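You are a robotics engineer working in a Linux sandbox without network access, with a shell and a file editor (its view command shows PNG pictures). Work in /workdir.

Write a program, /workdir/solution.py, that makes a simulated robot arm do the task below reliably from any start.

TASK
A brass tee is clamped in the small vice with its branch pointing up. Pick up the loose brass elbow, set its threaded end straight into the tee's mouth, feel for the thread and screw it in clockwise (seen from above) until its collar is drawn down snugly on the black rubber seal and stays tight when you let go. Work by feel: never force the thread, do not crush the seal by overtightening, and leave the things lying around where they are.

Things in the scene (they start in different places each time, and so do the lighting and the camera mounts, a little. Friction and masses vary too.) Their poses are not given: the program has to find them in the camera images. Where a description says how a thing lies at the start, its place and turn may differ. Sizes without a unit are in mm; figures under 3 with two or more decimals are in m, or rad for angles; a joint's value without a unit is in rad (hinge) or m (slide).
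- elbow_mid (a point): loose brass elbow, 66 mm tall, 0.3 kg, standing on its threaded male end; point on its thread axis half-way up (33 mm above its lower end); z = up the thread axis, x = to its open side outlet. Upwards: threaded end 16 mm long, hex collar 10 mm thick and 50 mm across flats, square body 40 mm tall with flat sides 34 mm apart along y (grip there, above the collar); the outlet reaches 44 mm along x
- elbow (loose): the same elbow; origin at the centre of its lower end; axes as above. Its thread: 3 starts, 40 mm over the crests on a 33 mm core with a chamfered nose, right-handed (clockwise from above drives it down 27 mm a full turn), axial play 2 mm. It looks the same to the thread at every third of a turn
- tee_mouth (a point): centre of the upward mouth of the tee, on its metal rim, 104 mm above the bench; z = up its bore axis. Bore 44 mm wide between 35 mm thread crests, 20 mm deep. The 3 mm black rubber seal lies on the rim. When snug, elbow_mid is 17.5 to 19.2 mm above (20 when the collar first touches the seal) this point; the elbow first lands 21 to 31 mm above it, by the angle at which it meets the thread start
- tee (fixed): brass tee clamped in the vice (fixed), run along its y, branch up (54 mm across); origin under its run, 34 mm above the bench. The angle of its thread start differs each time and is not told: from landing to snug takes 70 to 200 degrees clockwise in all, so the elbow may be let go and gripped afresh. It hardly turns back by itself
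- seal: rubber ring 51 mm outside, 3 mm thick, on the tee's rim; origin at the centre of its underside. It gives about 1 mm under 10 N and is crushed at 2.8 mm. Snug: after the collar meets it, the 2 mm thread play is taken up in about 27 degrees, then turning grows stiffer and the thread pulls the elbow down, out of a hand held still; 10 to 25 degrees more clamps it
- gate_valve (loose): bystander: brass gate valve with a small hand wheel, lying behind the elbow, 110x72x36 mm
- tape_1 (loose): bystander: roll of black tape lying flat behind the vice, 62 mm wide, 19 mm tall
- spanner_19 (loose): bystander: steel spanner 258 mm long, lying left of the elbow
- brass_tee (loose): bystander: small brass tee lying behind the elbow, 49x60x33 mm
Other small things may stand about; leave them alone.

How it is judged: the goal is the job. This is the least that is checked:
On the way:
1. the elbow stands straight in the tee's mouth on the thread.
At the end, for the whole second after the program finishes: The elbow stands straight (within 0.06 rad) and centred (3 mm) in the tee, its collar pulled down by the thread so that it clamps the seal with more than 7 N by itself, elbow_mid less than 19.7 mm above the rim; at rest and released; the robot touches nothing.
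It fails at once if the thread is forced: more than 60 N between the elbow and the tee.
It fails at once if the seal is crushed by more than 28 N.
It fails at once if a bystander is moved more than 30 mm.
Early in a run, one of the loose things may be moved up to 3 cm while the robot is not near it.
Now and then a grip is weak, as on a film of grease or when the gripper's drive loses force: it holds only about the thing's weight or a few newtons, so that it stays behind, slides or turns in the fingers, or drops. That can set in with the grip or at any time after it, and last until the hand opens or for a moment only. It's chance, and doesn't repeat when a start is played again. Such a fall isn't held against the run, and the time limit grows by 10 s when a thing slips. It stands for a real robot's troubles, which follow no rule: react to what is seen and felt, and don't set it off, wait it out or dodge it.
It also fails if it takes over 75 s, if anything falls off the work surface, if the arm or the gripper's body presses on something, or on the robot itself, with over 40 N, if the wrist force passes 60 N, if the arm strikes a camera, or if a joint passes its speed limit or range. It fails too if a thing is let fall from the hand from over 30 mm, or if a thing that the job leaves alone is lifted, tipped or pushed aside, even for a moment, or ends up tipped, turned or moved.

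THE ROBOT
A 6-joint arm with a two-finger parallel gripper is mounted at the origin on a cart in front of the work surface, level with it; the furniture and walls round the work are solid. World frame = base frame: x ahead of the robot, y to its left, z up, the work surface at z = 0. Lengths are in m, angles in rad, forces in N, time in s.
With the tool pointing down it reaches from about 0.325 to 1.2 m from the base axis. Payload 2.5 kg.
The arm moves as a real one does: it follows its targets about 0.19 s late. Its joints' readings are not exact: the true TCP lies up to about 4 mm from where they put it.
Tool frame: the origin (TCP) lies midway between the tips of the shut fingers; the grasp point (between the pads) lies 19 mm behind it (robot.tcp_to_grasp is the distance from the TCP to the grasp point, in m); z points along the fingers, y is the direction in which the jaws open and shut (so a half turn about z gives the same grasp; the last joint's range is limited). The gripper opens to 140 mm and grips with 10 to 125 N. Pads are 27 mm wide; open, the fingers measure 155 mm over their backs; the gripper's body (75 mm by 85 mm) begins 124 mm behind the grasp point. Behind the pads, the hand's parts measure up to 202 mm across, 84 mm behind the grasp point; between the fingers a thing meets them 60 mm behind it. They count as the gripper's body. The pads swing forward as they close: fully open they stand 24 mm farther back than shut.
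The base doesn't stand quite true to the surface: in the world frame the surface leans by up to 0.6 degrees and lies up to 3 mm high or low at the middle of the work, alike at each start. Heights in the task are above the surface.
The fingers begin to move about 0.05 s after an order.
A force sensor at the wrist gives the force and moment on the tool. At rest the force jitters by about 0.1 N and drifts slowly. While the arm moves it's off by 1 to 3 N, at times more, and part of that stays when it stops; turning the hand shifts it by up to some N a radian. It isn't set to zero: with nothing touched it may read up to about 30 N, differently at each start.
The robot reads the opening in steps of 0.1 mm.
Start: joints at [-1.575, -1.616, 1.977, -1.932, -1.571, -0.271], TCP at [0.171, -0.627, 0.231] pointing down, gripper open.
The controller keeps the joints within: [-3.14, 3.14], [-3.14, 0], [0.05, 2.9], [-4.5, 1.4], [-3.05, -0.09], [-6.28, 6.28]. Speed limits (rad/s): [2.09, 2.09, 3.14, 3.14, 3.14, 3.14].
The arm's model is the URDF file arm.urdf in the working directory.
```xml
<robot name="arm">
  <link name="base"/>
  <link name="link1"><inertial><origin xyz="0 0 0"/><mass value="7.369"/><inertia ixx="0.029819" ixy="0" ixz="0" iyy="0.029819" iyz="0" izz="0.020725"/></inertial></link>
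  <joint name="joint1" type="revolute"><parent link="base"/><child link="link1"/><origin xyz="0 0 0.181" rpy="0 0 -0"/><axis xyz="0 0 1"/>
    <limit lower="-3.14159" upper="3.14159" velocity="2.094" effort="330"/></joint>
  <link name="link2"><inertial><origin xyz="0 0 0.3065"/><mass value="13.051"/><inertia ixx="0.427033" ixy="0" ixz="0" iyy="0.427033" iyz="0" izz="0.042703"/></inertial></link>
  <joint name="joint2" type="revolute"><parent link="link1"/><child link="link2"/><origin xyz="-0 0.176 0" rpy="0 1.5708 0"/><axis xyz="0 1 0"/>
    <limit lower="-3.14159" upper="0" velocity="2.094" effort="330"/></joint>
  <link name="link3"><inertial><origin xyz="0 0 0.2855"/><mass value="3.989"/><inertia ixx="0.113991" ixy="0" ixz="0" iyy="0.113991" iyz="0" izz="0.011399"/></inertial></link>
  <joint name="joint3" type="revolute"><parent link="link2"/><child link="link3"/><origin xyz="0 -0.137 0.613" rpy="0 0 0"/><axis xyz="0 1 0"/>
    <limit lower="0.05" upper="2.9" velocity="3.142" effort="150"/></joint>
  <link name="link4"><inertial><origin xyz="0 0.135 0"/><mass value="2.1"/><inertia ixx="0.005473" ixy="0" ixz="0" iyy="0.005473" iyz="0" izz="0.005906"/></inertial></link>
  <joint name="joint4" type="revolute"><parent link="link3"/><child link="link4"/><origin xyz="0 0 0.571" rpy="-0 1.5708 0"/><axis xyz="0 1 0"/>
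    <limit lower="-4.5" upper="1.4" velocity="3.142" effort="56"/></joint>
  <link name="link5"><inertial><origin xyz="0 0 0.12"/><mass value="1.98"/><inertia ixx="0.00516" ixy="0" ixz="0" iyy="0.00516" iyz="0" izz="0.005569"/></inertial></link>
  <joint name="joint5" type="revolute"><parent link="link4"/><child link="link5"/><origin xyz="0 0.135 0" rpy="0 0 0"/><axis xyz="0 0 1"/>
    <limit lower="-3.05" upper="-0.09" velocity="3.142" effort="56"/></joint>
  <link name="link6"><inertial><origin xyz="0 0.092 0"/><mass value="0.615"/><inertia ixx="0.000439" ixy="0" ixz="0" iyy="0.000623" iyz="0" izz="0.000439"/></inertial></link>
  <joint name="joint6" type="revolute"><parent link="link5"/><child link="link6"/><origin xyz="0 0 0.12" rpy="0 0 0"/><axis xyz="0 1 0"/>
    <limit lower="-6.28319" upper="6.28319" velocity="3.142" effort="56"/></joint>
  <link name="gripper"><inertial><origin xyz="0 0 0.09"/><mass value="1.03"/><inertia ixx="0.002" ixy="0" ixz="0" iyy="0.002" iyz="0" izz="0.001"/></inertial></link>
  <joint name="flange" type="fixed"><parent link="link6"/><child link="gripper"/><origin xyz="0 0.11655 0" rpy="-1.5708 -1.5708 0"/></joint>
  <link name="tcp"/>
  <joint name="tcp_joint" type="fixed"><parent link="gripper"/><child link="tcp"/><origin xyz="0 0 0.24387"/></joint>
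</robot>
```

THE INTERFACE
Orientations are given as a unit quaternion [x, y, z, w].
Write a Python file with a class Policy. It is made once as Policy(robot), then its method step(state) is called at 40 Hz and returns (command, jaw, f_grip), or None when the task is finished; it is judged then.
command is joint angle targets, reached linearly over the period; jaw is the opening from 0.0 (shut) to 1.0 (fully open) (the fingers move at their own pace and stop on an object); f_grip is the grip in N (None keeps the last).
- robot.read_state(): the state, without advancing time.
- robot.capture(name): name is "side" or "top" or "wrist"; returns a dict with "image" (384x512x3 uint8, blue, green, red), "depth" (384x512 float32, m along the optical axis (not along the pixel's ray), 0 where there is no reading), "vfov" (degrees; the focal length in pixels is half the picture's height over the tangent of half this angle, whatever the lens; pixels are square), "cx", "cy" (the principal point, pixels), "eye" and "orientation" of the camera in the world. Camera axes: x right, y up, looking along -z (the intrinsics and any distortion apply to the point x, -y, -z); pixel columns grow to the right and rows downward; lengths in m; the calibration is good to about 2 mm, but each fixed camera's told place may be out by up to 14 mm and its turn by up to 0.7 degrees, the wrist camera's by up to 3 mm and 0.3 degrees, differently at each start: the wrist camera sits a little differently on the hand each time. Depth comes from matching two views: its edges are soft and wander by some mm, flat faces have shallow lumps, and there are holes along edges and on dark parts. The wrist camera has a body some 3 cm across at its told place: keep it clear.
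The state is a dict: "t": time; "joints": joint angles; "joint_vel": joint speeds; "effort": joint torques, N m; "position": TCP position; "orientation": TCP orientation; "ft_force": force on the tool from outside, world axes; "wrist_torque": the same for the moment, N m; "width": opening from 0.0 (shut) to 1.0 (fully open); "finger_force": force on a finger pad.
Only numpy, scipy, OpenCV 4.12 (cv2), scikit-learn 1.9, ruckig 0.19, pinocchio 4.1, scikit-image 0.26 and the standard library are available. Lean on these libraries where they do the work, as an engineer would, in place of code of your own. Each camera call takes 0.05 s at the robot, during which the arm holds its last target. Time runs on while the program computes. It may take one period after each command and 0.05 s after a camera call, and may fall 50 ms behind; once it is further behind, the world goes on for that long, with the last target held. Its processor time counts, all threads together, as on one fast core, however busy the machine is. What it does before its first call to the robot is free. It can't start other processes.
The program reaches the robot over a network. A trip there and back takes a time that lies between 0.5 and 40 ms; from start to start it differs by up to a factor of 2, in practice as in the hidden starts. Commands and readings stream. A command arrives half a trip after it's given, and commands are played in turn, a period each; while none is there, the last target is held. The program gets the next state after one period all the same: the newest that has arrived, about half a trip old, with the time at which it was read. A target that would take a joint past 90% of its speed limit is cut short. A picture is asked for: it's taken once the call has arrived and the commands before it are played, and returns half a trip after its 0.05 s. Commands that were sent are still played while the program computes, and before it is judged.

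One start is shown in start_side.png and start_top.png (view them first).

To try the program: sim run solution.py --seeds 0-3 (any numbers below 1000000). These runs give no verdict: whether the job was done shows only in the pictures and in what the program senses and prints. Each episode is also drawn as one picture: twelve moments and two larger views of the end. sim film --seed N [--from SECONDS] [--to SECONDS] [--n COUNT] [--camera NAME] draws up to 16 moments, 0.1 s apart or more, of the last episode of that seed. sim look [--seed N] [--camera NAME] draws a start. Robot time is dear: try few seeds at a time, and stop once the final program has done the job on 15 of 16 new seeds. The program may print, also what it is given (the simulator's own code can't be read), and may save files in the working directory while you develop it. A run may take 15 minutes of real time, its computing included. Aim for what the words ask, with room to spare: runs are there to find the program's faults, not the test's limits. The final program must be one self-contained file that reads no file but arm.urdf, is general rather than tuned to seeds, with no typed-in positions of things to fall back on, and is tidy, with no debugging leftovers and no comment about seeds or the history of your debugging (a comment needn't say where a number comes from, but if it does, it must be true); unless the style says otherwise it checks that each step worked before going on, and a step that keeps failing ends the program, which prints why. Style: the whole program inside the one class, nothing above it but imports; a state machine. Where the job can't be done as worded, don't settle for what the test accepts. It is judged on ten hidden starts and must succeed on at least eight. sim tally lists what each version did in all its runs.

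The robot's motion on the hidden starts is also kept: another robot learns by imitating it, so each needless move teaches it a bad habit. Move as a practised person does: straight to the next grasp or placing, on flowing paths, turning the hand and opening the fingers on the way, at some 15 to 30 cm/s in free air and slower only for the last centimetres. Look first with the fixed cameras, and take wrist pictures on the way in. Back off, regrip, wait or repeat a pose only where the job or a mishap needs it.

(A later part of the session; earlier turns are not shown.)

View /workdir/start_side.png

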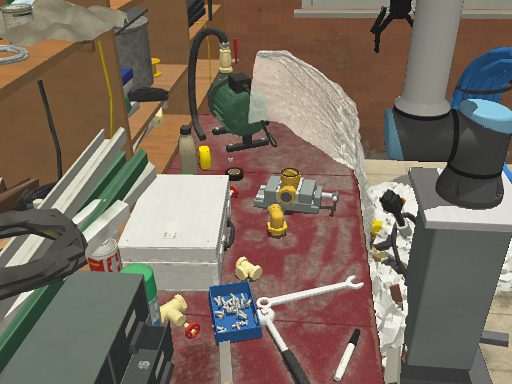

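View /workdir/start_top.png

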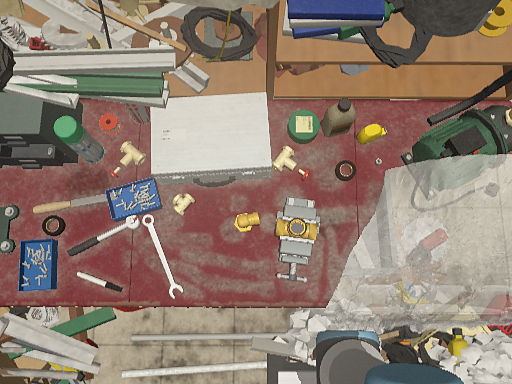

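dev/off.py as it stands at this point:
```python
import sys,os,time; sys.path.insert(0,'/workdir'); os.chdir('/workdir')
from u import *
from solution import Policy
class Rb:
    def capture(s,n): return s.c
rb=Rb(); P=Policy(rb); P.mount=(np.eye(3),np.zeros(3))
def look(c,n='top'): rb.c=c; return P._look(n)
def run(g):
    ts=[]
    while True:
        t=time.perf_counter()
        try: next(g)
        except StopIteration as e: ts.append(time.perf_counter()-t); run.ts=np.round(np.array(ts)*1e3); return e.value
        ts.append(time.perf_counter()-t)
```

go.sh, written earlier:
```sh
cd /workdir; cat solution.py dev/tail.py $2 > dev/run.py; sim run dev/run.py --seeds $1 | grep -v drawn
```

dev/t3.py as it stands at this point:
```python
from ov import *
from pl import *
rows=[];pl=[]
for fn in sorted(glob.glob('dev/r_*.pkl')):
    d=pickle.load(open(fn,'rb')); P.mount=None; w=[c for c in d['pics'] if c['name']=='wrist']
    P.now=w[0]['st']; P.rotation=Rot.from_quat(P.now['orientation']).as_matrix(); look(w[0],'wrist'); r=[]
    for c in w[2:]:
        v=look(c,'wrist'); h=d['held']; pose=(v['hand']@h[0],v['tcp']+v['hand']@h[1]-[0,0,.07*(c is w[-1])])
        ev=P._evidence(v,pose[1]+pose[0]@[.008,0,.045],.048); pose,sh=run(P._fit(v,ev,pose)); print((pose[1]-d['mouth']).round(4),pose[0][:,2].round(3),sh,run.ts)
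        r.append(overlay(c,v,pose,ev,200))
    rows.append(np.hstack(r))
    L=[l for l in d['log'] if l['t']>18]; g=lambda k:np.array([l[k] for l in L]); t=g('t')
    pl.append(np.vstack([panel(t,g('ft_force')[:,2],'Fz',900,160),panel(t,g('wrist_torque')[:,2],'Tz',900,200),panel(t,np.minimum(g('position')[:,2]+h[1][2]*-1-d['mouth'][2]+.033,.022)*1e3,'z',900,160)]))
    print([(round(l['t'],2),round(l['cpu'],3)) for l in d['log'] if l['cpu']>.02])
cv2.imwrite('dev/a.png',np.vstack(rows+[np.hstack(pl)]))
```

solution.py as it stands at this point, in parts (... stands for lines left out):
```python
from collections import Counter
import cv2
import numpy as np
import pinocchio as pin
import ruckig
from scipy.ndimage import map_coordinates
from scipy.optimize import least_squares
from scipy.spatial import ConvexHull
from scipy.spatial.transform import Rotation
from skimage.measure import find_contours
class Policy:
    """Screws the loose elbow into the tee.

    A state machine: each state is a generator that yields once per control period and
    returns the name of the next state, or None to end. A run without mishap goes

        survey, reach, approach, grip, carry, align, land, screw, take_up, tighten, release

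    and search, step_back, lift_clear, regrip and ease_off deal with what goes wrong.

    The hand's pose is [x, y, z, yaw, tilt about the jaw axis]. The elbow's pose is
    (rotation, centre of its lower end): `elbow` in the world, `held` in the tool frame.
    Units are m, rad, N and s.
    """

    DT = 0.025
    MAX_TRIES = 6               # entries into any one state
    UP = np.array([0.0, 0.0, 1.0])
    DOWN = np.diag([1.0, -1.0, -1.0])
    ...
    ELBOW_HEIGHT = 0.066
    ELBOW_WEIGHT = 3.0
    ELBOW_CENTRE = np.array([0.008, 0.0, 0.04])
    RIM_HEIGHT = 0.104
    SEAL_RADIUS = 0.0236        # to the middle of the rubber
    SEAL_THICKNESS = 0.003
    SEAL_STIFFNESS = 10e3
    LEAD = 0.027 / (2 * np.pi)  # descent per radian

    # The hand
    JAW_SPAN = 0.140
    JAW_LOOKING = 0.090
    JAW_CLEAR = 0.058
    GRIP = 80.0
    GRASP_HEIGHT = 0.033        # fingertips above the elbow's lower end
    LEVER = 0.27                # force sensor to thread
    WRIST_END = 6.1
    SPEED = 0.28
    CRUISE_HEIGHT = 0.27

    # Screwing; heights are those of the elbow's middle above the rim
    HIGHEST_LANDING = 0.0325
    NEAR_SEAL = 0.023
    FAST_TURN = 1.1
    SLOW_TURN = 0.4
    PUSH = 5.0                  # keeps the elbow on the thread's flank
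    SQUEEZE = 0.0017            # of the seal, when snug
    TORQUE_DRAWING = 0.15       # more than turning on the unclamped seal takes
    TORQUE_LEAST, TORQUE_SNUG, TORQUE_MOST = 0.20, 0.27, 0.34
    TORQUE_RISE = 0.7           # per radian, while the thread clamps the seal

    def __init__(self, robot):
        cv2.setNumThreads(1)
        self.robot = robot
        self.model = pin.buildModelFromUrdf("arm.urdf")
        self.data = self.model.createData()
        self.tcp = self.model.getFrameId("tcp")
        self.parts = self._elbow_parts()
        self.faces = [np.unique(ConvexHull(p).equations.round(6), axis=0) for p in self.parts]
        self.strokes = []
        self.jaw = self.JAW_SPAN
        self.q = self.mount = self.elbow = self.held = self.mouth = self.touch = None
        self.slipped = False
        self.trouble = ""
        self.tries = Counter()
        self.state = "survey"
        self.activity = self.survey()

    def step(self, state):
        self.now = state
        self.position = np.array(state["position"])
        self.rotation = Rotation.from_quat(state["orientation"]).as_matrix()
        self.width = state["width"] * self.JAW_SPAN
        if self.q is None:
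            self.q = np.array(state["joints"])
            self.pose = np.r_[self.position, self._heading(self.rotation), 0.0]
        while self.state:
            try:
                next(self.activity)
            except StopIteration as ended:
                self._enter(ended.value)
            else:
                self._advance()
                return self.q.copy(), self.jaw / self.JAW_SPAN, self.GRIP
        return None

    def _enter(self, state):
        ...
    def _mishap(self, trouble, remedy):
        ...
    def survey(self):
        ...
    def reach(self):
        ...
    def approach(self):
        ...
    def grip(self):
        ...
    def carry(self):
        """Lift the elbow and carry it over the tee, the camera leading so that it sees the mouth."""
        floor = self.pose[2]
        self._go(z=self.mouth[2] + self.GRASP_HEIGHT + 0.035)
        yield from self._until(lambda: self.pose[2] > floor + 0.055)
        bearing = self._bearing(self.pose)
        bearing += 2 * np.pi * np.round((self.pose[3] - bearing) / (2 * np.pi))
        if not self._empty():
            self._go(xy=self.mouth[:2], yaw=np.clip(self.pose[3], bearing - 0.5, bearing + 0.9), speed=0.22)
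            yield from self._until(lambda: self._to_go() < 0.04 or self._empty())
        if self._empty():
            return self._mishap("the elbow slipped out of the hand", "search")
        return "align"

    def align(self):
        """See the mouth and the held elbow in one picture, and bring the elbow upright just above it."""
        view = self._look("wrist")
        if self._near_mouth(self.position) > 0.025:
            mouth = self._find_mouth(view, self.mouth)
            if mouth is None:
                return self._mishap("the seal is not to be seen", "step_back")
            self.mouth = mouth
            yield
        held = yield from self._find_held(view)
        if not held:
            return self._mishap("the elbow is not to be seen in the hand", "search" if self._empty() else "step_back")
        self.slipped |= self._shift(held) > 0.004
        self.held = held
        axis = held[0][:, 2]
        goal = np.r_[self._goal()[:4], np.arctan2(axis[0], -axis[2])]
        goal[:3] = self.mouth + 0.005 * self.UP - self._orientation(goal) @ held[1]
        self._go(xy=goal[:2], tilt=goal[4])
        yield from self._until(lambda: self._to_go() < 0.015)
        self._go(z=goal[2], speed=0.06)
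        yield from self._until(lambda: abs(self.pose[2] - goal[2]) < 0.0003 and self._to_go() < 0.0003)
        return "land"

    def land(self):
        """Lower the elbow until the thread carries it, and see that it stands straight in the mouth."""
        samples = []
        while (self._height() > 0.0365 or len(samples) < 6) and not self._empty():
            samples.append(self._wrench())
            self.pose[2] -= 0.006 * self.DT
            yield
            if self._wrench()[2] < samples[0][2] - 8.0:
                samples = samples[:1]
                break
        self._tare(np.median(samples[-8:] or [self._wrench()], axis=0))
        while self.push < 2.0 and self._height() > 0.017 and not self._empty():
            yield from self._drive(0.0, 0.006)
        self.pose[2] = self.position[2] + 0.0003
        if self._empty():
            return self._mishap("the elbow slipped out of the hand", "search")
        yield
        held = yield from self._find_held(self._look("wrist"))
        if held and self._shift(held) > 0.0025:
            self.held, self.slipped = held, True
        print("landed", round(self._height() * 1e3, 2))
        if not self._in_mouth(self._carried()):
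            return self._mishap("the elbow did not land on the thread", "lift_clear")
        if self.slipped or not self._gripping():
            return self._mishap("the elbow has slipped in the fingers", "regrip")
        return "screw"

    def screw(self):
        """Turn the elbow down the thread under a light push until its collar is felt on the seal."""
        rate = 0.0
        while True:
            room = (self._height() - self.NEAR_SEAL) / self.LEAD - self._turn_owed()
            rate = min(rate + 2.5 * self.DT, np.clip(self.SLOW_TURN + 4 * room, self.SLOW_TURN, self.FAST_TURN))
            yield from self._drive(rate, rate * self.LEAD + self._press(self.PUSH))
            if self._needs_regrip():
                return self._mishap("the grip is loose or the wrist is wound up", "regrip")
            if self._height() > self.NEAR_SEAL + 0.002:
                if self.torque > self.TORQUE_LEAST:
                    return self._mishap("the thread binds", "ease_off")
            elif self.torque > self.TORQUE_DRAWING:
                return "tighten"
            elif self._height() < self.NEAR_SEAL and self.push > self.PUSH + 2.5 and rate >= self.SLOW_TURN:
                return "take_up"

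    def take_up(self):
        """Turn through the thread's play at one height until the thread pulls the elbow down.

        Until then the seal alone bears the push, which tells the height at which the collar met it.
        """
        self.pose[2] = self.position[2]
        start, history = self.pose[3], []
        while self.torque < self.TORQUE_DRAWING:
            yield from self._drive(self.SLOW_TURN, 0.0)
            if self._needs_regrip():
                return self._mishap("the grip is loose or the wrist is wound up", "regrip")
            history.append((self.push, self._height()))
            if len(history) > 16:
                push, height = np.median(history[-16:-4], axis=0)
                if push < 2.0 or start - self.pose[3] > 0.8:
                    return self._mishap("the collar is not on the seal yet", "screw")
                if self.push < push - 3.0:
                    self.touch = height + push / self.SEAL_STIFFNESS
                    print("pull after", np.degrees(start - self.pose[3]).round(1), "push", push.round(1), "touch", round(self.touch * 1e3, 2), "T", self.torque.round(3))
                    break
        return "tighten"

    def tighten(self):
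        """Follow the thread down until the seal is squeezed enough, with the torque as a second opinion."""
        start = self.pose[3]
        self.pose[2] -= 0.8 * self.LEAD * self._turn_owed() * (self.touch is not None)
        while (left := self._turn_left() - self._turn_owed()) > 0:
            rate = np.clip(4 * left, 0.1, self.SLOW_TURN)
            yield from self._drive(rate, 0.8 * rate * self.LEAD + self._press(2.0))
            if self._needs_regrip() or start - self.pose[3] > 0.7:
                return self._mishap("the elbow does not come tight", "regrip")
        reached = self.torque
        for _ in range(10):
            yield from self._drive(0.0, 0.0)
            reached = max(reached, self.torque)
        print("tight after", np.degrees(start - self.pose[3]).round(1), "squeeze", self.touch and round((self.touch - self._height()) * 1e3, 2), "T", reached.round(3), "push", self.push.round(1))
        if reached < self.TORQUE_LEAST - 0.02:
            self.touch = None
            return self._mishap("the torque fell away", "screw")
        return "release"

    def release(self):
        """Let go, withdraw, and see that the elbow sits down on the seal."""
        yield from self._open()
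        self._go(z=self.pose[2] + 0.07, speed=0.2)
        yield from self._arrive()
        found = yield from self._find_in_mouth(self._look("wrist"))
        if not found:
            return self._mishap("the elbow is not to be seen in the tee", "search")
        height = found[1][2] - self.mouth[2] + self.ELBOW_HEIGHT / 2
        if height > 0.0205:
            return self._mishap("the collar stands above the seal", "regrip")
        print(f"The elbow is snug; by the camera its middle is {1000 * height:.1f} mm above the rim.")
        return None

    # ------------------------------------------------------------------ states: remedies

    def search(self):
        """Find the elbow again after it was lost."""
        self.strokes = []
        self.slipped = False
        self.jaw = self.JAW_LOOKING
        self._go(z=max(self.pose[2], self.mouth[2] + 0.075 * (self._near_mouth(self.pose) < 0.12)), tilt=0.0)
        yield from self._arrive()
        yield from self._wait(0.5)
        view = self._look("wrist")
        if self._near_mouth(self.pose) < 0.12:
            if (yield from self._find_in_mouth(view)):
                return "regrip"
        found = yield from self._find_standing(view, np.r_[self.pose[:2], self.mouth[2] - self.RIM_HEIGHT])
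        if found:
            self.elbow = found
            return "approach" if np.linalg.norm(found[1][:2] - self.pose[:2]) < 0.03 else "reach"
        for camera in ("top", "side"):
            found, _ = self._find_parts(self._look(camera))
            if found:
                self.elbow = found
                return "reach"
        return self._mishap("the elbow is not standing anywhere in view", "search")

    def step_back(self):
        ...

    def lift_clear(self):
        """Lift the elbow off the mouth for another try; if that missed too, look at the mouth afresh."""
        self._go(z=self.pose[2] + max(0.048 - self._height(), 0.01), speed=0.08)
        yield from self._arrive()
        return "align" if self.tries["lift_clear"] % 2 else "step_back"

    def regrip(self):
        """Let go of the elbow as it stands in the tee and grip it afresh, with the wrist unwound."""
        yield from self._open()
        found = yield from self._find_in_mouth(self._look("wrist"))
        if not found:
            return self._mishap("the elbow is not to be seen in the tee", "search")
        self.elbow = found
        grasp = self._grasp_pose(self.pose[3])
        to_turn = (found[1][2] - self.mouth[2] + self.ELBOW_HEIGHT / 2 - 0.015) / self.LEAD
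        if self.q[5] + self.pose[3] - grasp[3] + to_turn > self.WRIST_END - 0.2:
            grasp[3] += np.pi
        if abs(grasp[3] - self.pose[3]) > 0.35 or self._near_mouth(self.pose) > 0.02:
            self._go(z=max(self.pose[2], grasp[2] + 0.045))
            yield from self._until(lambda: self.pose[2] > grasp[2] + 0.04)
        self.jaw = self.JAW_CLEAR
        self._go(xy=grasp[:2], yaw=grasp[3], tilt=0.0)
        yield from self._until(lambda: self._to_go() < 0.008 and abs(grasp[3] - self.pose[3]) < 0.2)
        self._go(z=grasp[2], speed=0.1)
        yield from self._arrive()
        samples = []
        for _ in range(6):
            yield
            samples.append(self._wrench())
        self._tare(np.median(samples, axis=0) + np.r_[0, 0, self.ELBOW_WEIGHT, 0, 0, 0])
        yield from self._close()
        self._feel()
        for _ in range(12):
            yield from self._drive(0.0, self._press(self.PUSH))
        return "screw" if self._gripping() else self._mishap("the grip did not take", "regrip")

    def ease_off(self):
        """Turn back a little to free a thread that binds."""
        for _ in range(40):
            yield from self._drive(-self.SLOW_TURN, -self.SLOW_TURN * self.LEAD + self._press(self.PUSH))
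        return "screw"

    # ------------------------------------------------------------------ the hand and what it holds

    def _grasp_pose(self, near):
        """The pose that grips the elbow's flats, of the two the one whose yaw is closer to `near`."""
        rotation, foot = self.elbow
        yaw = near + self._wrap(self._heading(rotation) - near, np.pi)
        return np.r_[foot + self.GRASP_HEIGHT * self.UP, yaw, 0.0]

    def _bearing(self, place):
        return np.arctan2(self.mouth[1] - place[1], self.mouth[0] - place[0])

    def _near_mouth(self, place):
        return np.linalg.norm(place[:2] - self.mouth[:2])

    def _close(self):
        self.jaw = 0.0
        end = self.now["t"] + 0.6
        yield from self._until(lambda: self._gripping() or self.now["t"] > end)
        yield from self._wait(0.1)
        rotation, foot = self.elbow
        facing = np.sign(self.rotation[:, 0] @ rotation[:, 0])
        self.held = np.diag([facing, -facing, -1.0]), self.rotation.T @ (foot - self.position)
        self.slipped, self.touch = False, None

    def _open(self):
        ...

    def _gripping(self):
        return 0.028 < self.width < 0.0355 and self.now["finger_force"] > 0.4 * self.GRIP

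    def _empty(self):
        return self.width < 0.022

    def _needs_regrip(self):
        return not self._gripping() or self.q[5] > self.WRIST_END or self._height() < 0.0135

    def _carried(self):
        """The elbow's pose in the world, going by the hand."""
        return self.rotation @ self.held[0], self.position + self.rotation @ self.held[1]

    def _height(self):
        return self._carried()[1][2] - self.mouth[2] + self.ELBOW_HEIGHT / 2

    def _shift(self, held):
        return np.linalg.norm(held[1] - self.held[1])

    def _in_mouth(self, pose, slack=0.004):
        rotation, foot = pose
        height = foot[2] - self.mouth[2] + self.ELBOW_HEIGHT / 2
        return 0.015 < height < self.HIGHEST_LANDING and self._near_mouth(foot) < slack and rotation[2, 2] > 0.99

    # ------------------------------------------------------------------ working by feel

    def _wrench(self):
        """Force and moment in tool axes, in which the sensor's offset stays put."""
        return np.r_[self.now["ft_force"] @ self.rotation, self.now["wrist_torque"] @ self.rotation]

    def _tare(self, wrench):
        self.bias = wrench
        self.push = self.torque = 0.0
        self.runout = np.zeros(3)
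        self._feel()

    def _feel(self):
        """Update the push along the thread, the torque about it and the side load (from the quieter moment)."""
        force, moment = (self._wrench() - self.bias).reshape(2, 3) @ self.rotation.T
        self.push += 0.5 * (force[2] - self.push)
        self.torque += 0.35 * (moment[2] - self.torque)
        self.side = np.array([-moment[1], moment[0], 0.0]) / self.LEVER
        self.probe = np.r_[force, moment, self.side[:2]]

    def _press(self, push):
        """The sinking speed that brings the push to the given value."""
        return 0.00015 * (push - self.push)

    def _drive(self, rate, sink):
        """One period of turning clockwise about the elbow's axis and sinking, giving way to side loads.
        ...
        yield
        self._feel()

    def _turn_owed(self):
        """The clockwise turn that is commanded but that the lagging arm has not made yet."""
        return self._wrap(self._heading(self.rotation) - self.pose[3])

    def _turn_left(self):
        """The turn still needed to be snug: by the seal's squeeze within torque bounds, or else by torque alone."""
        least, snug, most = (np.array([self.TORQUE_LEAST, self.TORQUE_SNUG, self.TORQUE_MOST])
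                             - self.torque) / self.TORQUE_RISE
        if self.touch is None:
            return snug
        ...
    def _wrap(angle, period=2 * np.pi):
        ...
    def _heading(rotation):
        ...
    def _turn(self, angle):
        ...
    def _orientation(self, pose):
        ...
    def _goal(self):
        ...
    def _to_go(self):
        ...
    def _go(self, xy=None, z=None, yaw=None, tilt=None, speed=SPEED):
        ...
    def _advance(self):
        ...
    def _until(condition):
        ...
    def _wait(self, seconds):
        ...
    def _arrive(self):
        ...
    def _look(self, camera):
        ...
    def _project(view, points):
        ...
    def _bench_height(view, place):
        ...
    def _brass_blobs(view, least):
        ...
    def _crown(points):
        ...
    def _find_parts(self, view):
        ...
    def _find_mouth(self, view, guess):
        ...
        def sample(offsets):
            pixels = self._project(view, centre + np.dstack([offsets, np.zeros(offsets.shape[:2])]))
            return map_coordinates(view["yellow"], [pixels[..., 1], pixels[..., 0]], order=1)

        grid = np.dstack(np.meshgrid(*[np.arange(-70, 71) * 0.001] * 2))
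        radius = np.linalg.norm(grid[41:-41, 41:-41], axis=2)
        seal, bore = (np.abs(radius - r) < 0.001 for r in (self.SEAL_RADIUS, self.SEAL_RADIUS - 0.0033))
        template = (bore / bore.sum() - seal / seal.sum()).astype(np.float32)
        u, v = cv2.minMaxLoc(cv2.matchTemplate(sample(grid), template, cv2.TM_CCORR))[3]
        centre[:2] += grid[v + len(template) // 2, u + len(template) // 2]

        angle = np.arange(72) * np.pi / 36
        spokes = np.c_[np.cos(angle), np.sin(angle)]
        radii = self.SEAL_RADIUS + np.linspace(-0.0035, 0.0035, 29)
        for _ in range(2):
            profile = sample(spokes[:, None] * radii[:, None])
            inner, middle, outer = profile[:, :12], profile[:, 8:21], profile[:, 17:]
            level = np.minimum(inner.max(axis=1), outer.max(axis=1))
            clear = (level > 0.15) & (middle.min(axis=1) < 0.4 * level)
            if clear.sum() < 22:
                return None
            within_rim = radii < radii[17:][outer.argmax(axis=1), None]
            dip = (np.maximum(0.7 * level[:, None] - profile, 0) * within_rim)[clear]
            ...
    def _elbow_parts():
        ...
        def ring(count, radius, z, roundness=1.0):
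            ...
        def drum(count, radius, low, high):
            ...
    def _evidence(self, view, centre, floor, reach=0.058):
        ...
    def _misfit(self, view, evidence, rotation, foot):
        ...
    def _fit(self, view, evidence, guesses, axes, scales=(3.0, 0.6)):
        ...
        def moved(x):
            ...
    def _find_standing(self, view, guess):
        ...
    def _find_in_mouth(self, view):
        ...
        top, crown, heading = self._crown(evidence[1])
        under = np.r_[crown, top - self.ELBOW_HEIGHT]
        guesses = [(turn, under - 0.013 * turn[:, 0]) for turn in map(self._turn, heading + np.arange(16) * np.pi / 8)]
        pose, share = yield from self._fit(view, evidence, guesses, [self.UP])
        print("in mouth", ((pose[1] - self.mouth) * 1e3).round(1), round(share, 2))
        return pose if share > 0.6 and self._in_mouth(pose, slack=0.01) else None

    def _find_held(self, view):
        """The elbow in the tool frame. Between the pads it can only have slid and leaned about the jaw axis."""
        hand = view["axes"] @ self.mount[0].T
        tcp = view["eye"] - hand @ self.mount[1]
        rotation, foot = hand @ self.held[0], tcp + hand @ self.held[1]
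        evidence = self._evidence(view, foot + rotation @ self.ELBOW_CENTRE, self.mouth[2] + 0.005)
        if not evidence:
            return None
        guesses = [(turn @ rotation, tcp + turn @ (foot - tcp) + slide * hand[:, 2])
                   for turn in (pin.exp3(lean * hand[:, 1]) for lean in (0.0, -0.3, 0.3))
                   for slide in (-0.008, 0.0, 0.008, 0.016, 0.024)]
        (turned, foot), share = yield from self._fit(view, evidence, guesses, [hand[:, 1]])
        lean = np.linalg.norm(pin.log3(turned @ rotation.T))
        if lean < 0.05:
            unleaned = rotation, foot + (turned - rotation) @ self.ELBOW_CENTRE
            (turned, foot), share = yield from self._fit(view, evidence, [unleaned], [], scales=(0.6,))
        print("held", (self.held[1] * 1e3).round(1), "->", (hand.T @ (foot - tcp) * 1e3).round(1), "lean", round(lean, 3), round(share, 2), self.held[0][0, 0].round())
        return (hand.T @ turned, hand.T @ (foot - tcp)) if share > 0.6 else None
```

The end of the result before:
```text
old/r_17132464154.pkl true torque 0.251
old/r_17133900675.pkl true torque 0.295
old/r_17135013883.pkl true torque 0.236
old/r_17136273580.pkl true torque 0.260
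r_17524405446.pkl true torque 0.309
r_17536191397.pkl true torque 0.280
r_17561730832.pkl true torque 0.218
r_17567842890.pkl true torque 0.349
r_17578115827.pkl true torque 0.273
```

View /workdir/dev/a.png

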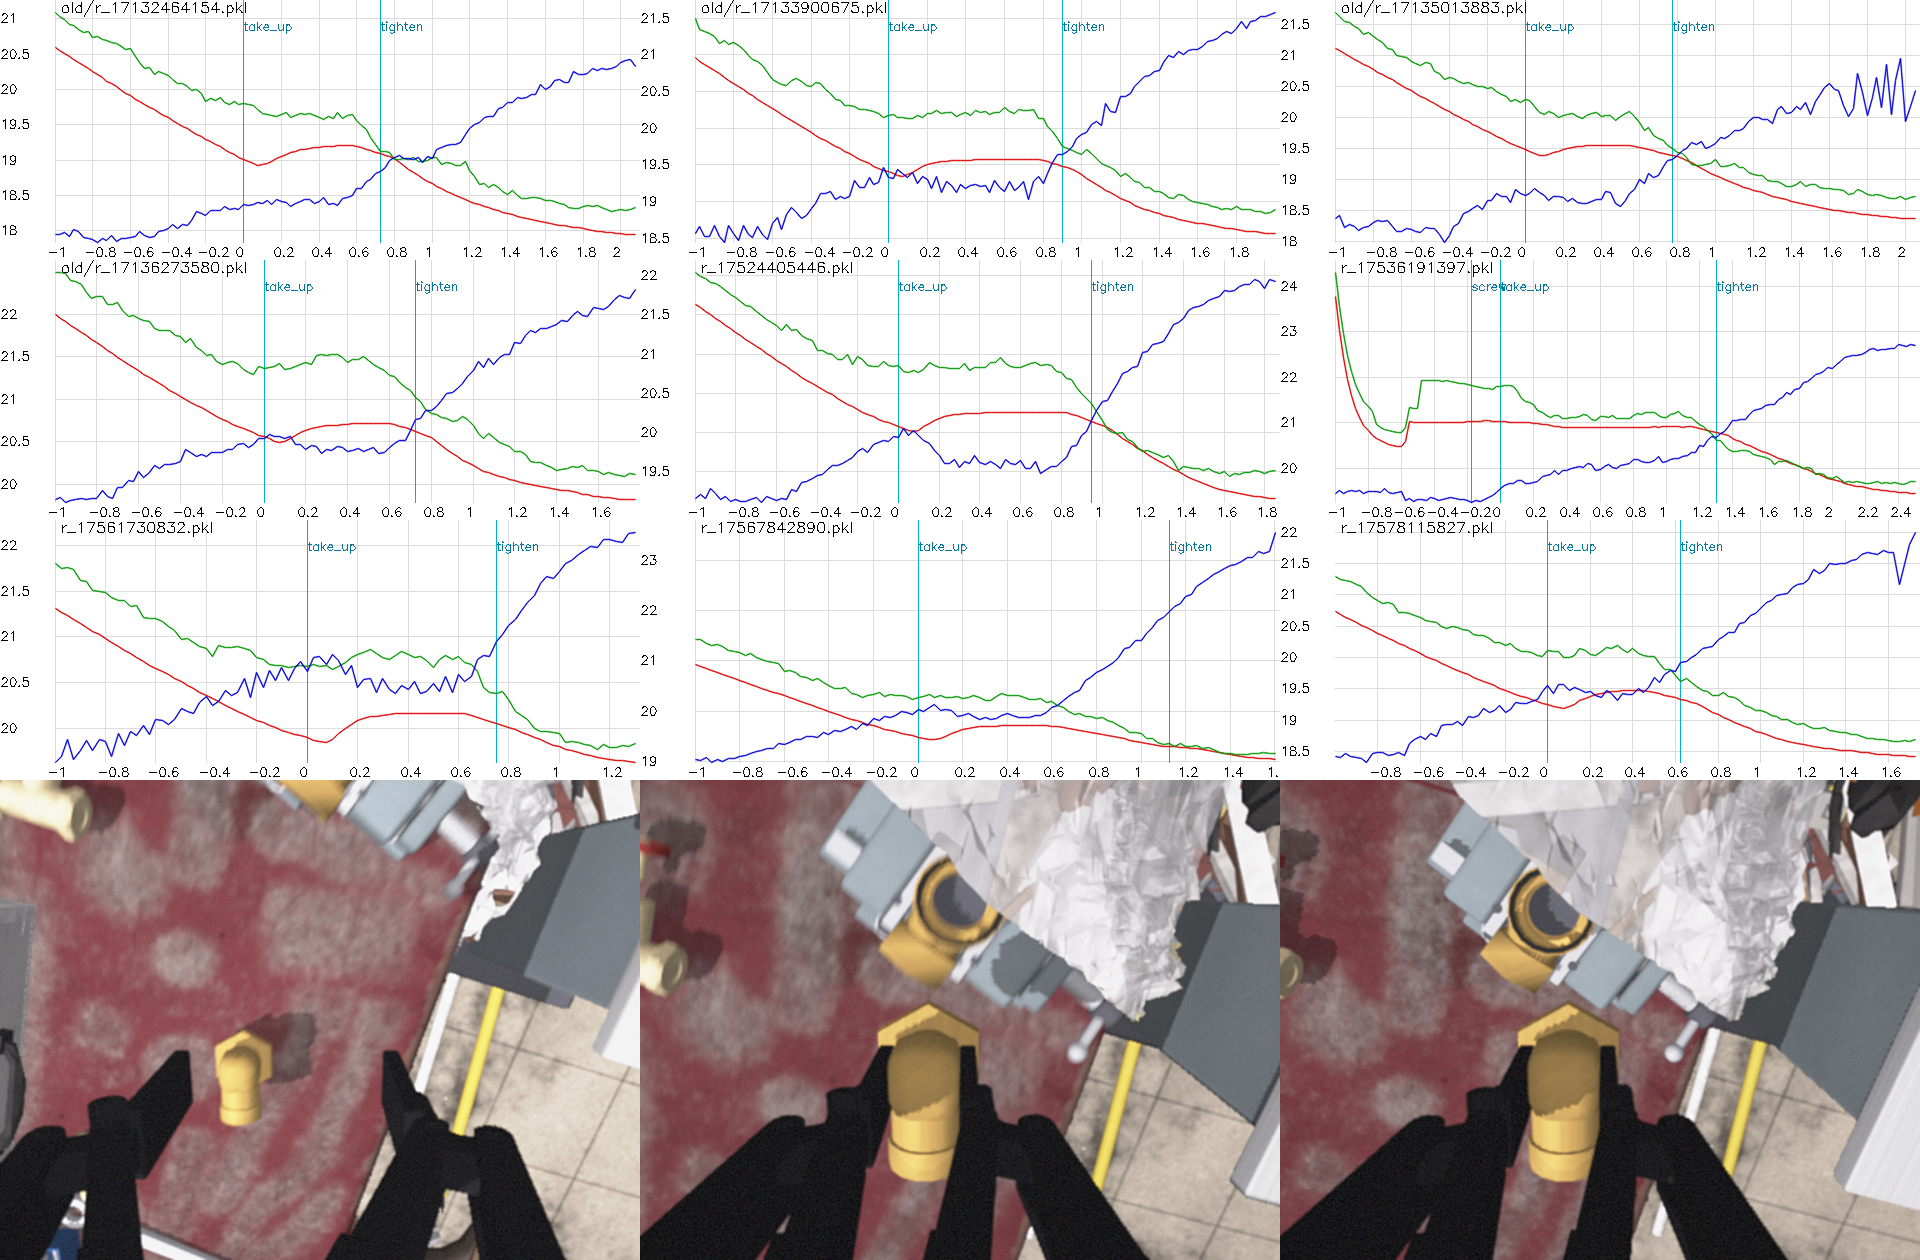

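```bash
cd /workdir; cat > dev/ed.py <<'E'
class Ed:
    def __init__(s): s.t=open('/workdir/solution.py').read()
    def rep(s,a,b):
        assert s.t.count(a)==1,(s.t.count(a),a); s.t=s.t.replace(a,b)
    def fn(s,name,new):
        import re
        i=s.t.index('    def %s('%name); m=re.search(r'\n\n    (def |@|# ---)',s.t[i:]); j=i+m.start() if m else len(s.t)-1
        s.t=s.t[:i]+new.strip('\n')+s.t[j:]
    def save(s): open('/workdir/solution.py','w').write(s.t)
E
cd dev; python - <<'E'
from ed import Ed
e=Ed()
e.rep("search, step_back, lift_clear, regrip and ease_off deal","set_down, search, step_back, lift_clear, regrip and ease_off deal")
e.rep("    GRIP = 80.0\n","    GRIP, GRIP_HARD = 80.0, 120.0\n")
e.rep("HIGHEST_LANDING = 0.0325","HIGHEST_LANDING = 0.0335")
e.rep("    NEAR_SEAL = 0.023\n","    NEAR_SEAL = 0.0228\n    ON_SEAL = 0.0198\n")
e.rep("    PUSH = 5.0 ","    PUSH = 4.5 ")
e.rep('''    TORQUE_DRAWING = 0.15       # more than turning on the unclamped seal takes
    TORQUE_LEAST, TORQUE_SNUG, TORQUE_MOST = 0.20, 0.27, 0.34
''','''    TORQUE_CLAMPING = 0.14      # more than turning on the unclamped seal takes
    TORQUE_BINDING = 0.22
    TORQUE_SNUG = 0.27
    TORQUE_MOST = 0.42
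''')
e.rep("        self.slipped = False\n        self.trouble","        self.slipped = self.holding = False\n        self.idle_torques = {}\n        self.trouble")
e.rep('''        while self.state:
''','''        if self.holding and not self._gripping():
            self.slipped = True
        if self.width > 0.05 or self.state == "align":
            self._note_idle_torque()
        while self.state:
''')
e.rep("self.jaw / self.JAW_SPAN, self.GRIP\n","self.jaw / self.JAW_SPAN, self.GRIP_HARD if self.slipped else self.GRIP\n")
e.rep('''        yield from self._until(lambda: self.pose[2] > floor + 0.055)
''','''        yield from self._until(lambda: self.pose[2] > floor + 0.055 or self.slipped)
        if self.slipped:
            return self._mishap("the grip gives way", "set_down")
''')
e.rep('''        if not self._empty():
            self._go(xy=self.mouth[:2], yaw=np.clip(self.pose[3], bearing - 0.5, bearing + 0.9), speed=0.22)
            yield from self._until(lambda: self._to_go() < 0.04 or self._empty())
''','''        self._go(xy=self.mouth[:2], yaw=np.clip(self.pose[3], bearing - 0.5, bearing + 0.9), speed=0.22)
        yield from self._until(lambda: self._to_go() < 0.032 or self._empty())
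''')
e.rep('''        axis = held[0][:, 2]
        goal = np.r_[self._goal()[:4], np.arctan2(axis[0], -axis[2])]
        goal[:3] = self.mouth + 0.005 * self.UP - self._orientation(goal) @ held[1]
''','''        goal = self._placing_pose(self.mouth + 0.005 * self.UP)
''')
e.rep("held = yield from self._find_held(view)","held = yield from self._find_held(view, self.mouth[2] + 0.005)")
e.fn("land",'''
    def land(self):
        """Lower the elbow until the thread carries it, and see that it stands straight in the mouth."""
        self._tare([self._wrench()])
        samples = []
        while (self._height() > 0.0368 or len(samples) < 6) and self.push < 6.0:
            self.pose[2] -= 0.0065 * self.DT
            yield
            self._feel()
            samples.append(self._wrench())
        if self.push < 6.0:
            self._tare(samples[-8:])
        while self.push < 2.0 and self._height() > 0.017 and not self._empty():
            yield from self._drive(0.0, 0.0065)
        self.pose[2] = self.position[2] + 0.0002
        if self._empty():
            return self._mishap("the elbow slipped out of the hand", "search")
        yield
        held = yield from self._find_held(self._look("wrist"), self.mouth[2] + 0.005)
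        if held and self._shift(held) > 0.003:
            self.held, self.slipped = held, True
        print("landed", round(self._height() * 1e3, 2))
        if not self._in_mouth(self._carried()):
            return self._mishap("the elbow did not land on the thread", "lift_clear")
        if abs(self.pose[4]) > 0.1 or self.held[1][2] > self.GRASP_HEIGHT + 0.016:
            return self._mishap("the elbow has slipped too far to be turned", "regrip")
        return "screw"
''')
e.fn("screw",'''
    def screw(self):
        """Turn the elbow down the thread under a light push until its collar is felt on the seal.

        A grip that has slipped is renewed only at the seal: higher up, the elbow would run down when let go.
        """
        rate = 0.0
        lowest = min(self.ON_SEAL - 0.0017, self._height() - 0.0012)
        while True:
            room = (self._height() - self.NEAR_SEAL) / self.LEAD - self._turn_owed()
            rate = min(rate + 2.5 * self.DT, np.clip(self.SLOW_TURN + 4 * room, self.SLOW_TURN, self.FAST_TURN))
            yield from self._drive(rate, rate * self.LEAD + self._press(self.PUSH))
            height = self._height()
            if height > self.NEAR_SEAL - 0.0012 and self.torque < 0.08 and np.linalg.norm(self.side) < 3.0:
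                self._note_idle_torque()
            if self.q[5] > self.WRIST_END:
                return self._mishap("the wrist can turn no further", "regrip")
            if height < lowest or (self.slipped and height < self.ON_SEAL) or self._empty():
                return self._mishap("the elbow slides in the fingers", "regrip")
            if self.torque > self.TORQUE_BINDING:
                return "tighten" if height < self.NEAR_SEAL else self._mishap("the thread binds", "ease_off")
            if height < self.NEAR_SEAL and self.push > self.PUSH + 2.5 and rate >= self.SLOW_TURN:
                return "take_up"
''')
e.fn("take_up",'''
    def take_up(self):
        """Turn through the thread's play at one height until the thread pulls the elbow down.

        Until then the seal alone bears the push, so height plus push over stiffness stays at the
        height where the collar met the seal. When that sum falls, the thread is pulling.
        """
        self.pose[2] = self.position[2] - 0.0001
        start, sums, pushes, level = self.pose[3], [], [], None
        while True:
            yield from self._drive(self.SLOW_TURN, 0.0)
            if self.slipped or self.q[5] > self.WRIST_END:
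                return self._mishap("the grip gives way" if self.slipped else "the wrist can turn no further", "regrip")
            sums.append(self._height() + self.push / self.SEAL_STIFFNESS)
            pushes.append(self.push)
            if len(sums) >= 15 and not level and np.median(pushes[-7:]) < 1.5 or start - self.pose[3] > 0.8:
                return self._mishap("the collar is not on the seal yet", "screw")
            if len(sums) >= 15:
                level = np.percentile(sums[7:], 65)
            if level and sums[-1] < level - 0.00038:
                self.touch = level
                print("pull after", np.degrees(start - self.pose[3]).round(1), "push", np.median(pushes[7:]).round(1), "touch", round(self.touch * 1e3, 2), "T", self.torque.round(3))
                return "tighten"
            if self.torque > self.TORQUE_BINDING:
                return "tighten"
''')
e.fn("tighten",'''
    def tighten(self):
        """Follow the thread down until the seal is squeezed enough, with the torque as a second opinion."""
        start, lead = self.pose[3], 0.8 * self.LEAD  # fingers and thread give a little under the load
        if self.touch:
            self.pose[2] -= lead * self._turn_owed()
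        while (left := self._turn_left(lead) - self._turn_owed()) > 0:
            rate = np.clip(4 * left, 0.1, self.SLOW_TURN)
            yield from self._drive(rate, rate * lead + self._press(2.0))
            if self.slipped or start - self.pose[3] > 0.45:
                return self._mishap("the grip gives way", "regrip")
        samples = []
        for _ in range(10):
            yield from self._drive(0.0, 0.0)
            samples.append(self.now["wrist_torque"][2])
        self.final_torque = np.median(samples[4:])
        print("tight after", np.degrees(start - self.pose[3]).round(1), "squeeze", self.touch and round((self.touch - self._height()) * 1e3, 2), "T", self.torque.round(3), "push", self.push.round(1))
        return "release"
''')
e.fn("release",'''
    def release(self):
        """Let go and withdraw. The torque that vanishes on opening shows, free of offset, how tight the elbow is."""
        yield from self._open()
        yield
        torque = self.final_torque - self.now["wrist_torque"][2]
        if torque < self.TORQUE_CLAMPING + 0.03:
            return self._mishap(f"the elbow took only {torque:.2f} N m", "regrip")
        self._go(z=self.pose[2] + 0.07, speed=0.2)
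        yield from self._arrive()
        found = yield from self._find_in_mouth(self._look("wrist"))
        if not found:
            return self._mishap("the elbow is not to be seen in the tee", "search")
        height = self._height(found)
        if height > self.ON_SEAL + 0.0012:
            return self._mishap("the collar stands above the seal", "regrip")
        print(f"The elbow is snug at {torque:.2f} N m; the camera puts its middle {1000 * height:.1f} mm above the rim.")
        return None
''')
e.rep('''    def search(self):
''','''    def set_down(self):
        """Put the elbow back on the bench before it falls, and open the hand for a fresh grip."""
        self.strokes = []
        spot = self.elbow[1]
        yield from self._wait(0.2)
        held = yield from self._find_held(self._look("wrist"), spot[2] + 0.012)
        if not held or self._empty():
            return "search"
        self.held = held
        goal = self._placing_pose(spot + 0.001 * self.UP)
        self._go(xy=goal[:2], z=min(goal[2], self.pose[2] + 0.01), tilt=goal[4], speed=0.1)
        yield from self._arrive()
        yield from self._open()
        return "approach"

    def search(self):
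''')
e.rep('''        self.slipped = False
        self.jaw = self.JAW_LOOKING
        self._go(z=max(self.pose[2], self.mouth[2] + 0.075 * (self._near_mouth(self.pose) < 0.12)), tilt=0.0)
''','''        yield from self._open(self.JAW_LOOKING)
        self._go(z=max(self.pose[2], self.mouth[2] + (0.075 if self._near_mouth(self.pose) < 0.12 else 0.015)), tilt=0.0)
''')
e.fn("regrip",'''
    def regrip(self):
        """Let go of the elbow in the tee and grip it afresh, with the wrist unwound if need be."""
        may_run = self.holding and self._height() > self.ON_SEAL + 0.0015
        yield from self._open()
        if may_run:
            self._go(z=self.pose[2] + 0.05)
            yield from self._arrive()
        yield from self._wait(1.0 if may_run else 0.25)
        found = yield from self._find_in_mouth(self._look("wrist"))
        if not found:
            return self._mishap("the elbow is not to be seen in the tee", "search")
        self.elbow = found
        grasp = self._grasp_pose(self.pose[3])
        to_turn = (self._height(found) - 0.015) / self.LEAD
        if self.q[5] + self.pose[3] - grasp[3] + to_turn > self.WRIST_END:
            grasp[3] += np.pi
        if abs(grasp[3] - self.pose[3]) > 0.6 or self._near_mouth(self.pose) > 0.025:
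            self._go(z=max(self.pose[2], grasp[2] + 0.045))
            yield from self._until(lambda: self.pose[2] > grasp[2] + 0.04)
        self._go(xy=grasp[:2], yaw=grasp[3], tilt=0.0)
        yield from self._until(lambda: self._to_go() < 0.008 and abs(grasp[3] - self.pose[3]) < 0.2)
        self._go(z=grasp[2], speed=0.1)
        yield from self._arrive()
        samples = []
        for _ in range(8):
            yield
            samples.append(self._wrench() - np.r_[self.ELBOW_WEIGHT * self.UP, 0, 0, 0])
        self._tare(samples)
        yield from self._close()
        for _ in range(16):
            yield from self._drive(0.0, self._press(self.PUSH))
        return self._mishap("the grip did not take", "regrip") if self.slipped else "screw"
''')
e.rep('''    def _bearing(''','''    def _placing_pose(self, spot):
        """The pose, at the yaw already aimed for, that stands the held elbow upright on a spot."""
        axis = self.held[0][:, 2]
        pose = np.r_[self._goal()[:4], np.arctan2(axis[0], -axis[2])]
        pose[:3] = spot - self._orientation(pose) @ self.held[1]
        return pose

    def _bearing(''')
e.rep("        self.slipped, self.touch = False, None\n","        self.holding, self.touch = True, None\n")
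e.fn("_open",'''
    def _open(self, jaw=JAW_CLEAR):
        self.jaw, self.holding, self.slipped = jaw, False, False
        end = self.now["t"] + 0.6
        yield from self._until(lambda: self.width > jaw - 0.01 or self.now["t"] > end)
''')
e.rep("> 0.4 * self.GRIP","> 0.75 * self.GRIP")
e.rep('''    def _needs_regrip(self):
        return not self._gripping() or self.q[5] > self.WRIST_END or self._height() < 0.0135

''','')
e.fn("_height",'''
    def _height(self, pose=None):
        """Height of the elbow's middle above the rim, by default going by the hand."""
        return (pose or self._carried())[1][2] + self.ELBOW_HEIGHT / 2 - self.mouth[2]
''')
e.fn("_in_mouth",'''
    def _in_mouth(self, pose, slack=0.004):
        upright = pose[0][2, 2] > np.cos(0.12)
        return upright and 0.015 < self._height(pose) < self.HIGHEST_LANDING and self._near_mouth(pose[1]) < slack
''')
e.fn("_wrench",'''
    def _wrench(self):
        return np.r_[self.now["ft_force"], self.now["wrist_torque"]]

    def _note_idle_torque(self):
        """Keep the torque reading at this yaw as one without load."""
        yaw = self._heading(self.rotation)
        sample = np.array([1.0, np.cos(yaw), np.sin(yaw), self.now["wrist_torque"][2]])
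        mean = self.idle_torques.setdefault(round(yaw / 0.06), sample)
        mean += 0.25 * (sample - mean)

    def _torque_offset(self):
        """The sensor's torque offset, which swings as a sine of the yaw, fitted to the readings without load."""
        samples = np.array(list(self.idle_torques.values()))
        basis, readings = samples[:, :3], samples[:, 3]
        weights = np.linalg.solve(basis.T @ basis + np.diag([0.01, 0.004, 0.004]), basis.T @ readings)
        yaw = self._heading(self.rotation)
        return weights @ [1.0, np.cos(yaw), np.sin(yaw)]
''')
e.fn("_tare",'''
    def _tare(self, samples):
        self.bias = np.median(samples, axis=0)
        self.push = self.torque = 0.0
        self.runout = np.zeros(3)
        self._feel()
''')
e.rep('''        force, moment = (self._wrench() - self.bias).reshape(2, 3) @ self.rotation.T
''','''        force, moment = (self._wrench() - self.bias).reshape(2, 3)
        moment[2] = self.now["wrist_torque"][2] - self._torque_offset()
''')
e.fn("_turn_left",'''
    def _turn_left(self, lead):
        """The turn still needed to be snug: by the seal's squeeze within torque bounds, or else by torque alone."""
        least, snug, most = (np.array([self.TORQUE_CLAMPING, self.TORQUE_SNUG, self.TORQUE_MOST])
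                             - self.torque) / self.TORQUE_RISE
        return np.clip((self._height() - self.touch + self.SQUEEZE) / lead, least, most) if self.touch else snug
''')
e.rep("def _find_held(self, view):","def _find_held(self, view, floor):")
e.rep("foot + rotation @ self.ELBOW_CENTRE, self.mouth[2] + 0.005)","foot + rotation @ self.ELBOW_CENTRE, floor)")
e.rep("for slide in (-0.008, 0.0,","for slide in (-0.008, 0.0,")
e.rep("middle.min(axis=1) < 0.4 * level","middle.min(axis=1) < 0.6 * level")
e.rep("np.maximum(0.7 * level","np.maximum(0.8 * level")
e.rep("self.mouth = self.touch = None","self.mouth = self.touch = None")
e.save()
E
cat > t4.py <<'E'
from off import *
for fn in sorted(glob.glob('dev/r_*.pkl')):
    d=pickle.load(open(fn,'rb'))
    for c in d['pics']:
        if c['state']=='align': m=P._find_mouth(look(c),c['mouth']); print(fn, m if m is None else ((m-d['mouth'])*1e3).round(2))
E
python t4.py; mv r_*.pkl old; bash go.sh 5-10
```

```text
ring 56 0.09 [0.4805 0.1262 0.1027]
dev/r_17524405446.pkl [-0.  0.  0.]
ring 72 0.09 [0.4951 0.0752 0.1032]
dev/r_17526671805.pkl [-0.  0.  0.]
ring 57 0.12 [ 0.4899 -0.0207  0.1083]
dev/r_17526735117.pkl [-0.  0.  0.]
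ring 72 0.12 [0.6479 0.0414 0.1081]
dev/r_17536191397.pkl [-0.  0.  0.]
ring 70 0.1 [0.604  0.0585 0.1056]
dev/r_17556386908.pkl [0.   0.01 0.  ]
ring 62 0.09 [0.6588 0.049  0.1062]
dev/r_17561730832.pkl [-0.  0.  0.]
ring 61 0.09 [0.5627 0.1086 0.1061]
dev/r_17567842890.pkl [-0.02  0.    0.  ]
dev/r_17578115827.pkl None
ring 48 0.09 [ 0.4718 -0.0187  0.105 ]
dev/r_17578115827.pkl [-0.01 -0.    0.  ]
seed 5: ran (17.92 s)
  peaks (forces smoothed over 0.04 s; joint_speed as a share of its limit): {'wrist_N': 12.24, 'joint_speed': 0.36}
  printed:
    standing [ 0.5035  0.2838 -0.0018] -0.84 0.92
    ring 72 0.11 [0.495  0.0752 0.1031]
    held [-0.4  0.6 33.7] -> [-0.6  0.6 33.3] lean 0.013 0.9 1.0
    held [-0.6  0.6 33.3] -> [-0.3  0.8 33.2] lean 0.032 0.92 1.0
    landed 32.2
    pull after 17.2 push 6.4 touch 21.68 T 0.097
    tight after 12.9 squeeze 1.7 T 0.281 push 3.0
    in mouth [  0.6   3.4 -13.7] 0.92
    The elbow is snug at 0.28 N m; the camera puts its middle 19.3 mm above the rim.
    /workdir/dev/r_17996216107.pkl cpu [0.1] 0.022 | reach@0.0 approach@3.9 grip@5.5 carry@5.8 align@7.5 land@8.2 screw@9.4 take_up@13.3 tighten@14.1 release@15.3 None@16.6
seed 6: ran (20.59 s)
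  peaks (forces smoothed over 0.04 s; joint_speed as a share of its limit): {'wrist_N': 14.18, 'joint_speed': 0.43}
  printed:
    standing [0.4378 0.2007 0.002 ] 2.74 0.98
    ring 72 0.1 [0.6479 0.0413 0.108 ]
    held [-0.7  0.3 33.6] -> [ 0.8  1.  38.7] lean 0.002 0.99 -1.0
    held [ 0.8  1.  38.7] -> [ 1.2  1.3 38.3] lean 0.024 0.9 -1.0
    landed 29.82
    13.6 s, take_up: the grip gives way.
    in mouth [  0.7   1.6 -12.6] 0.93
    pull after 20.6 push 5.7 touch 20.85 T 0.137
    tight after 11.0 squeeze 1.71 T 0.372 push 2.7
    in mouth [  1.1   1.2 -14. ] 0.87
    The elbow is snug at 0.37 N m; the camera puts its middle 19.0 mm above the rim.
    /workdir/dev/r_18000601899.pkl cpu [0.08, 0.11] 0.034 | reach@0.0 approach@3.5 grip@5.3 carry@5.6 align@7.5 land@8.3 screw@9.9 take_up@13.6 regrip@13.6 screw@15.5 take_up@16.0 tighten@16.9 release@17.9 None@19.3
seed 7: ran (18.49 s)
  peaks (forces smoothed over 0.04 s; joint_speed as a share of its limit): {'wrist_N': 11.23, 'joint_speed': 0.37}
  printed:
    standing [0.4895 0.2658 0.0035] 0.79 0.99
    ring 55 0.15 [ 0.4898 -0.0208  0.1083]
    held [ 0.5  0.3 33.6] -> [ 0.8 -0.3 35.3] lean 0.048 0.84 -1.0
    held [ 0.8 -0.3 35.3] -> [ 0.8 -0.3 35.5] lean 0.044 0.8 -1.0
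    landed 23.07
    pull after 21.2 push 6.2 touch 19.4 T 0.141
    tight after 9.1 squeeze 1.71 T 0.359 push 1.7
    in mouth [ -1.4  -0.7 -14.7] 0.77
    The elbow is snug at 0.36 N m; the camera puts its middle 18.3 mm above the rim.
    /workdir/dev/r_17995251983.pkl cpu [0.08] 0.027 | reach@0.0 approach@3.9 grip@5.5 carry@5.8 align@7.8 land@8.5 screw@11.1 take_up@14.0 tighten@14.9 release@15.8 None@17.2
seed 8: ran (19.56 s)
  peaks (forces smoothed over 0.04 s; joint_speed as a share of its limit): {'wrist_N': 8.88, 'joint_speed': 0.48}
  printed:
    standing [4.230e-01 4.517e-01 4.000e-04] 1.54 0.98
    ring 63 0.09 [0.6587 0.049  0.1063]
    held [ 0.3  0.4 33.5] -> [ 0.9 -1.1 33.9] lean 0.033 0.92 -1.0
    held [ 0.9 -1.1 33.9] -> [ 1.1 -0.6 33.7] lean 0.011 0.91 -1.0
    landed 25.57
    pull after 21.2 push 5.8 touch 20.76 T 0.113
    tight after 10.4 squeeze 1.7 T 0.331 push 3.1
    in mouth [ -0.9  -0.9 -13.7] 0.88
    The elbow is snug at 0.32 N m; the camera puts its middle 19.3 mm above the rim.
    /workdir/dev/r_17993760156.pkl cpu [0.07] 0.021 | reach@0.0 approach@4.3 grip@5.9 carry@6.2 align@9.1 land@9.9 screw@12.2 take_up@15.0 tighten@15.9 release@16.9 None@18.2
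seed 9: ran (19.21 s)
  peaks (forces smoothed over 0.04 s; joint_speed as a share of its limit): {'wrist_N': 13.1, 'joint_speed': 0.41}
  printed:
    standing [4.821e-01 4.096e-01 4.000e-04] 1.01 0.96
    ring 65 0.11 [0.5626 0.1085 0.1062]
    held [ 0.6  0.3 33.7] -> [-0.2  1.2 34. ] lean 0.028 1.0 -1.0
    held [-0.2  1.2 34. ] -> [ 0.3  1.3 33.7] lean 0.024 0.85 -1.0
    landed 30.04
    pull after 16.0 push 6.5 touch 20.39 T 0.094
    tight after 12.7 squeeze 1.69 T 0.294 push 3.6
    in mouth [  3.3   1.  -13.8] 0.95
    The elbow is snug at 0.30 N m; the camera puts its middle 19.2 mm above the rim.
    /workdir/dev/r_18038290791.pkl cpu [] 0.01 | reach@0.0 approach@4.3 grip@5.6 carry@5.9 align@8.0 land@9.0 screw@10.5 take_up@14.6 tighten@15.3 release@16.6 None@17.9
seed 10: ran (21.12 s)
  peaks (forces smoothed over 0.04 s; joint_speed as a share of its limit): {'wrist_N': 9.39, 'joint_speed': 0.42}
  printed:
    standing [ 4.737e-01  3.582e-01 -1.000e-04] 1.25 0.99
    ring 69 0.1 [0.604  0.0584 0.1056]
    held [ 0.3  0.4 33.5] -> [ 0.9 -2.3 37.5] lean 0.003 0.88 -1.0
    held [ 0.9 -2.3 37.5] -> [ 0.9 -1.9 37.7] lean 0.01 0.91 -1.0
    landed 28.3
    14.5 s, screw: the elbow slides in the fingers.
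    in mouth [ -2.8  -3.3 -13.3] 0.93
    pull after 17.8 push 5.6 touch 20.48 T 0.101
    tight after 11.2 squeeze 1.7 T 0.306 push 3.1
    in mouth [ -3.9  -3.5 -14.4] 0.9
    The elbow is snug at 0.32 N m; the camera puts its middle 18.6 mm above the rim.
    /workdir/dev/r_18042507171.pkl cpu [] 0.011 | reach@0.0 approach@4.2 grip@5.9 carry@6.2 align@8.4 land@9.2 screw@10.9 regrip@14.5 screw@16.4 take_up@16.7 tighten@17.4 release@18.5 None@19.8
6 run
```

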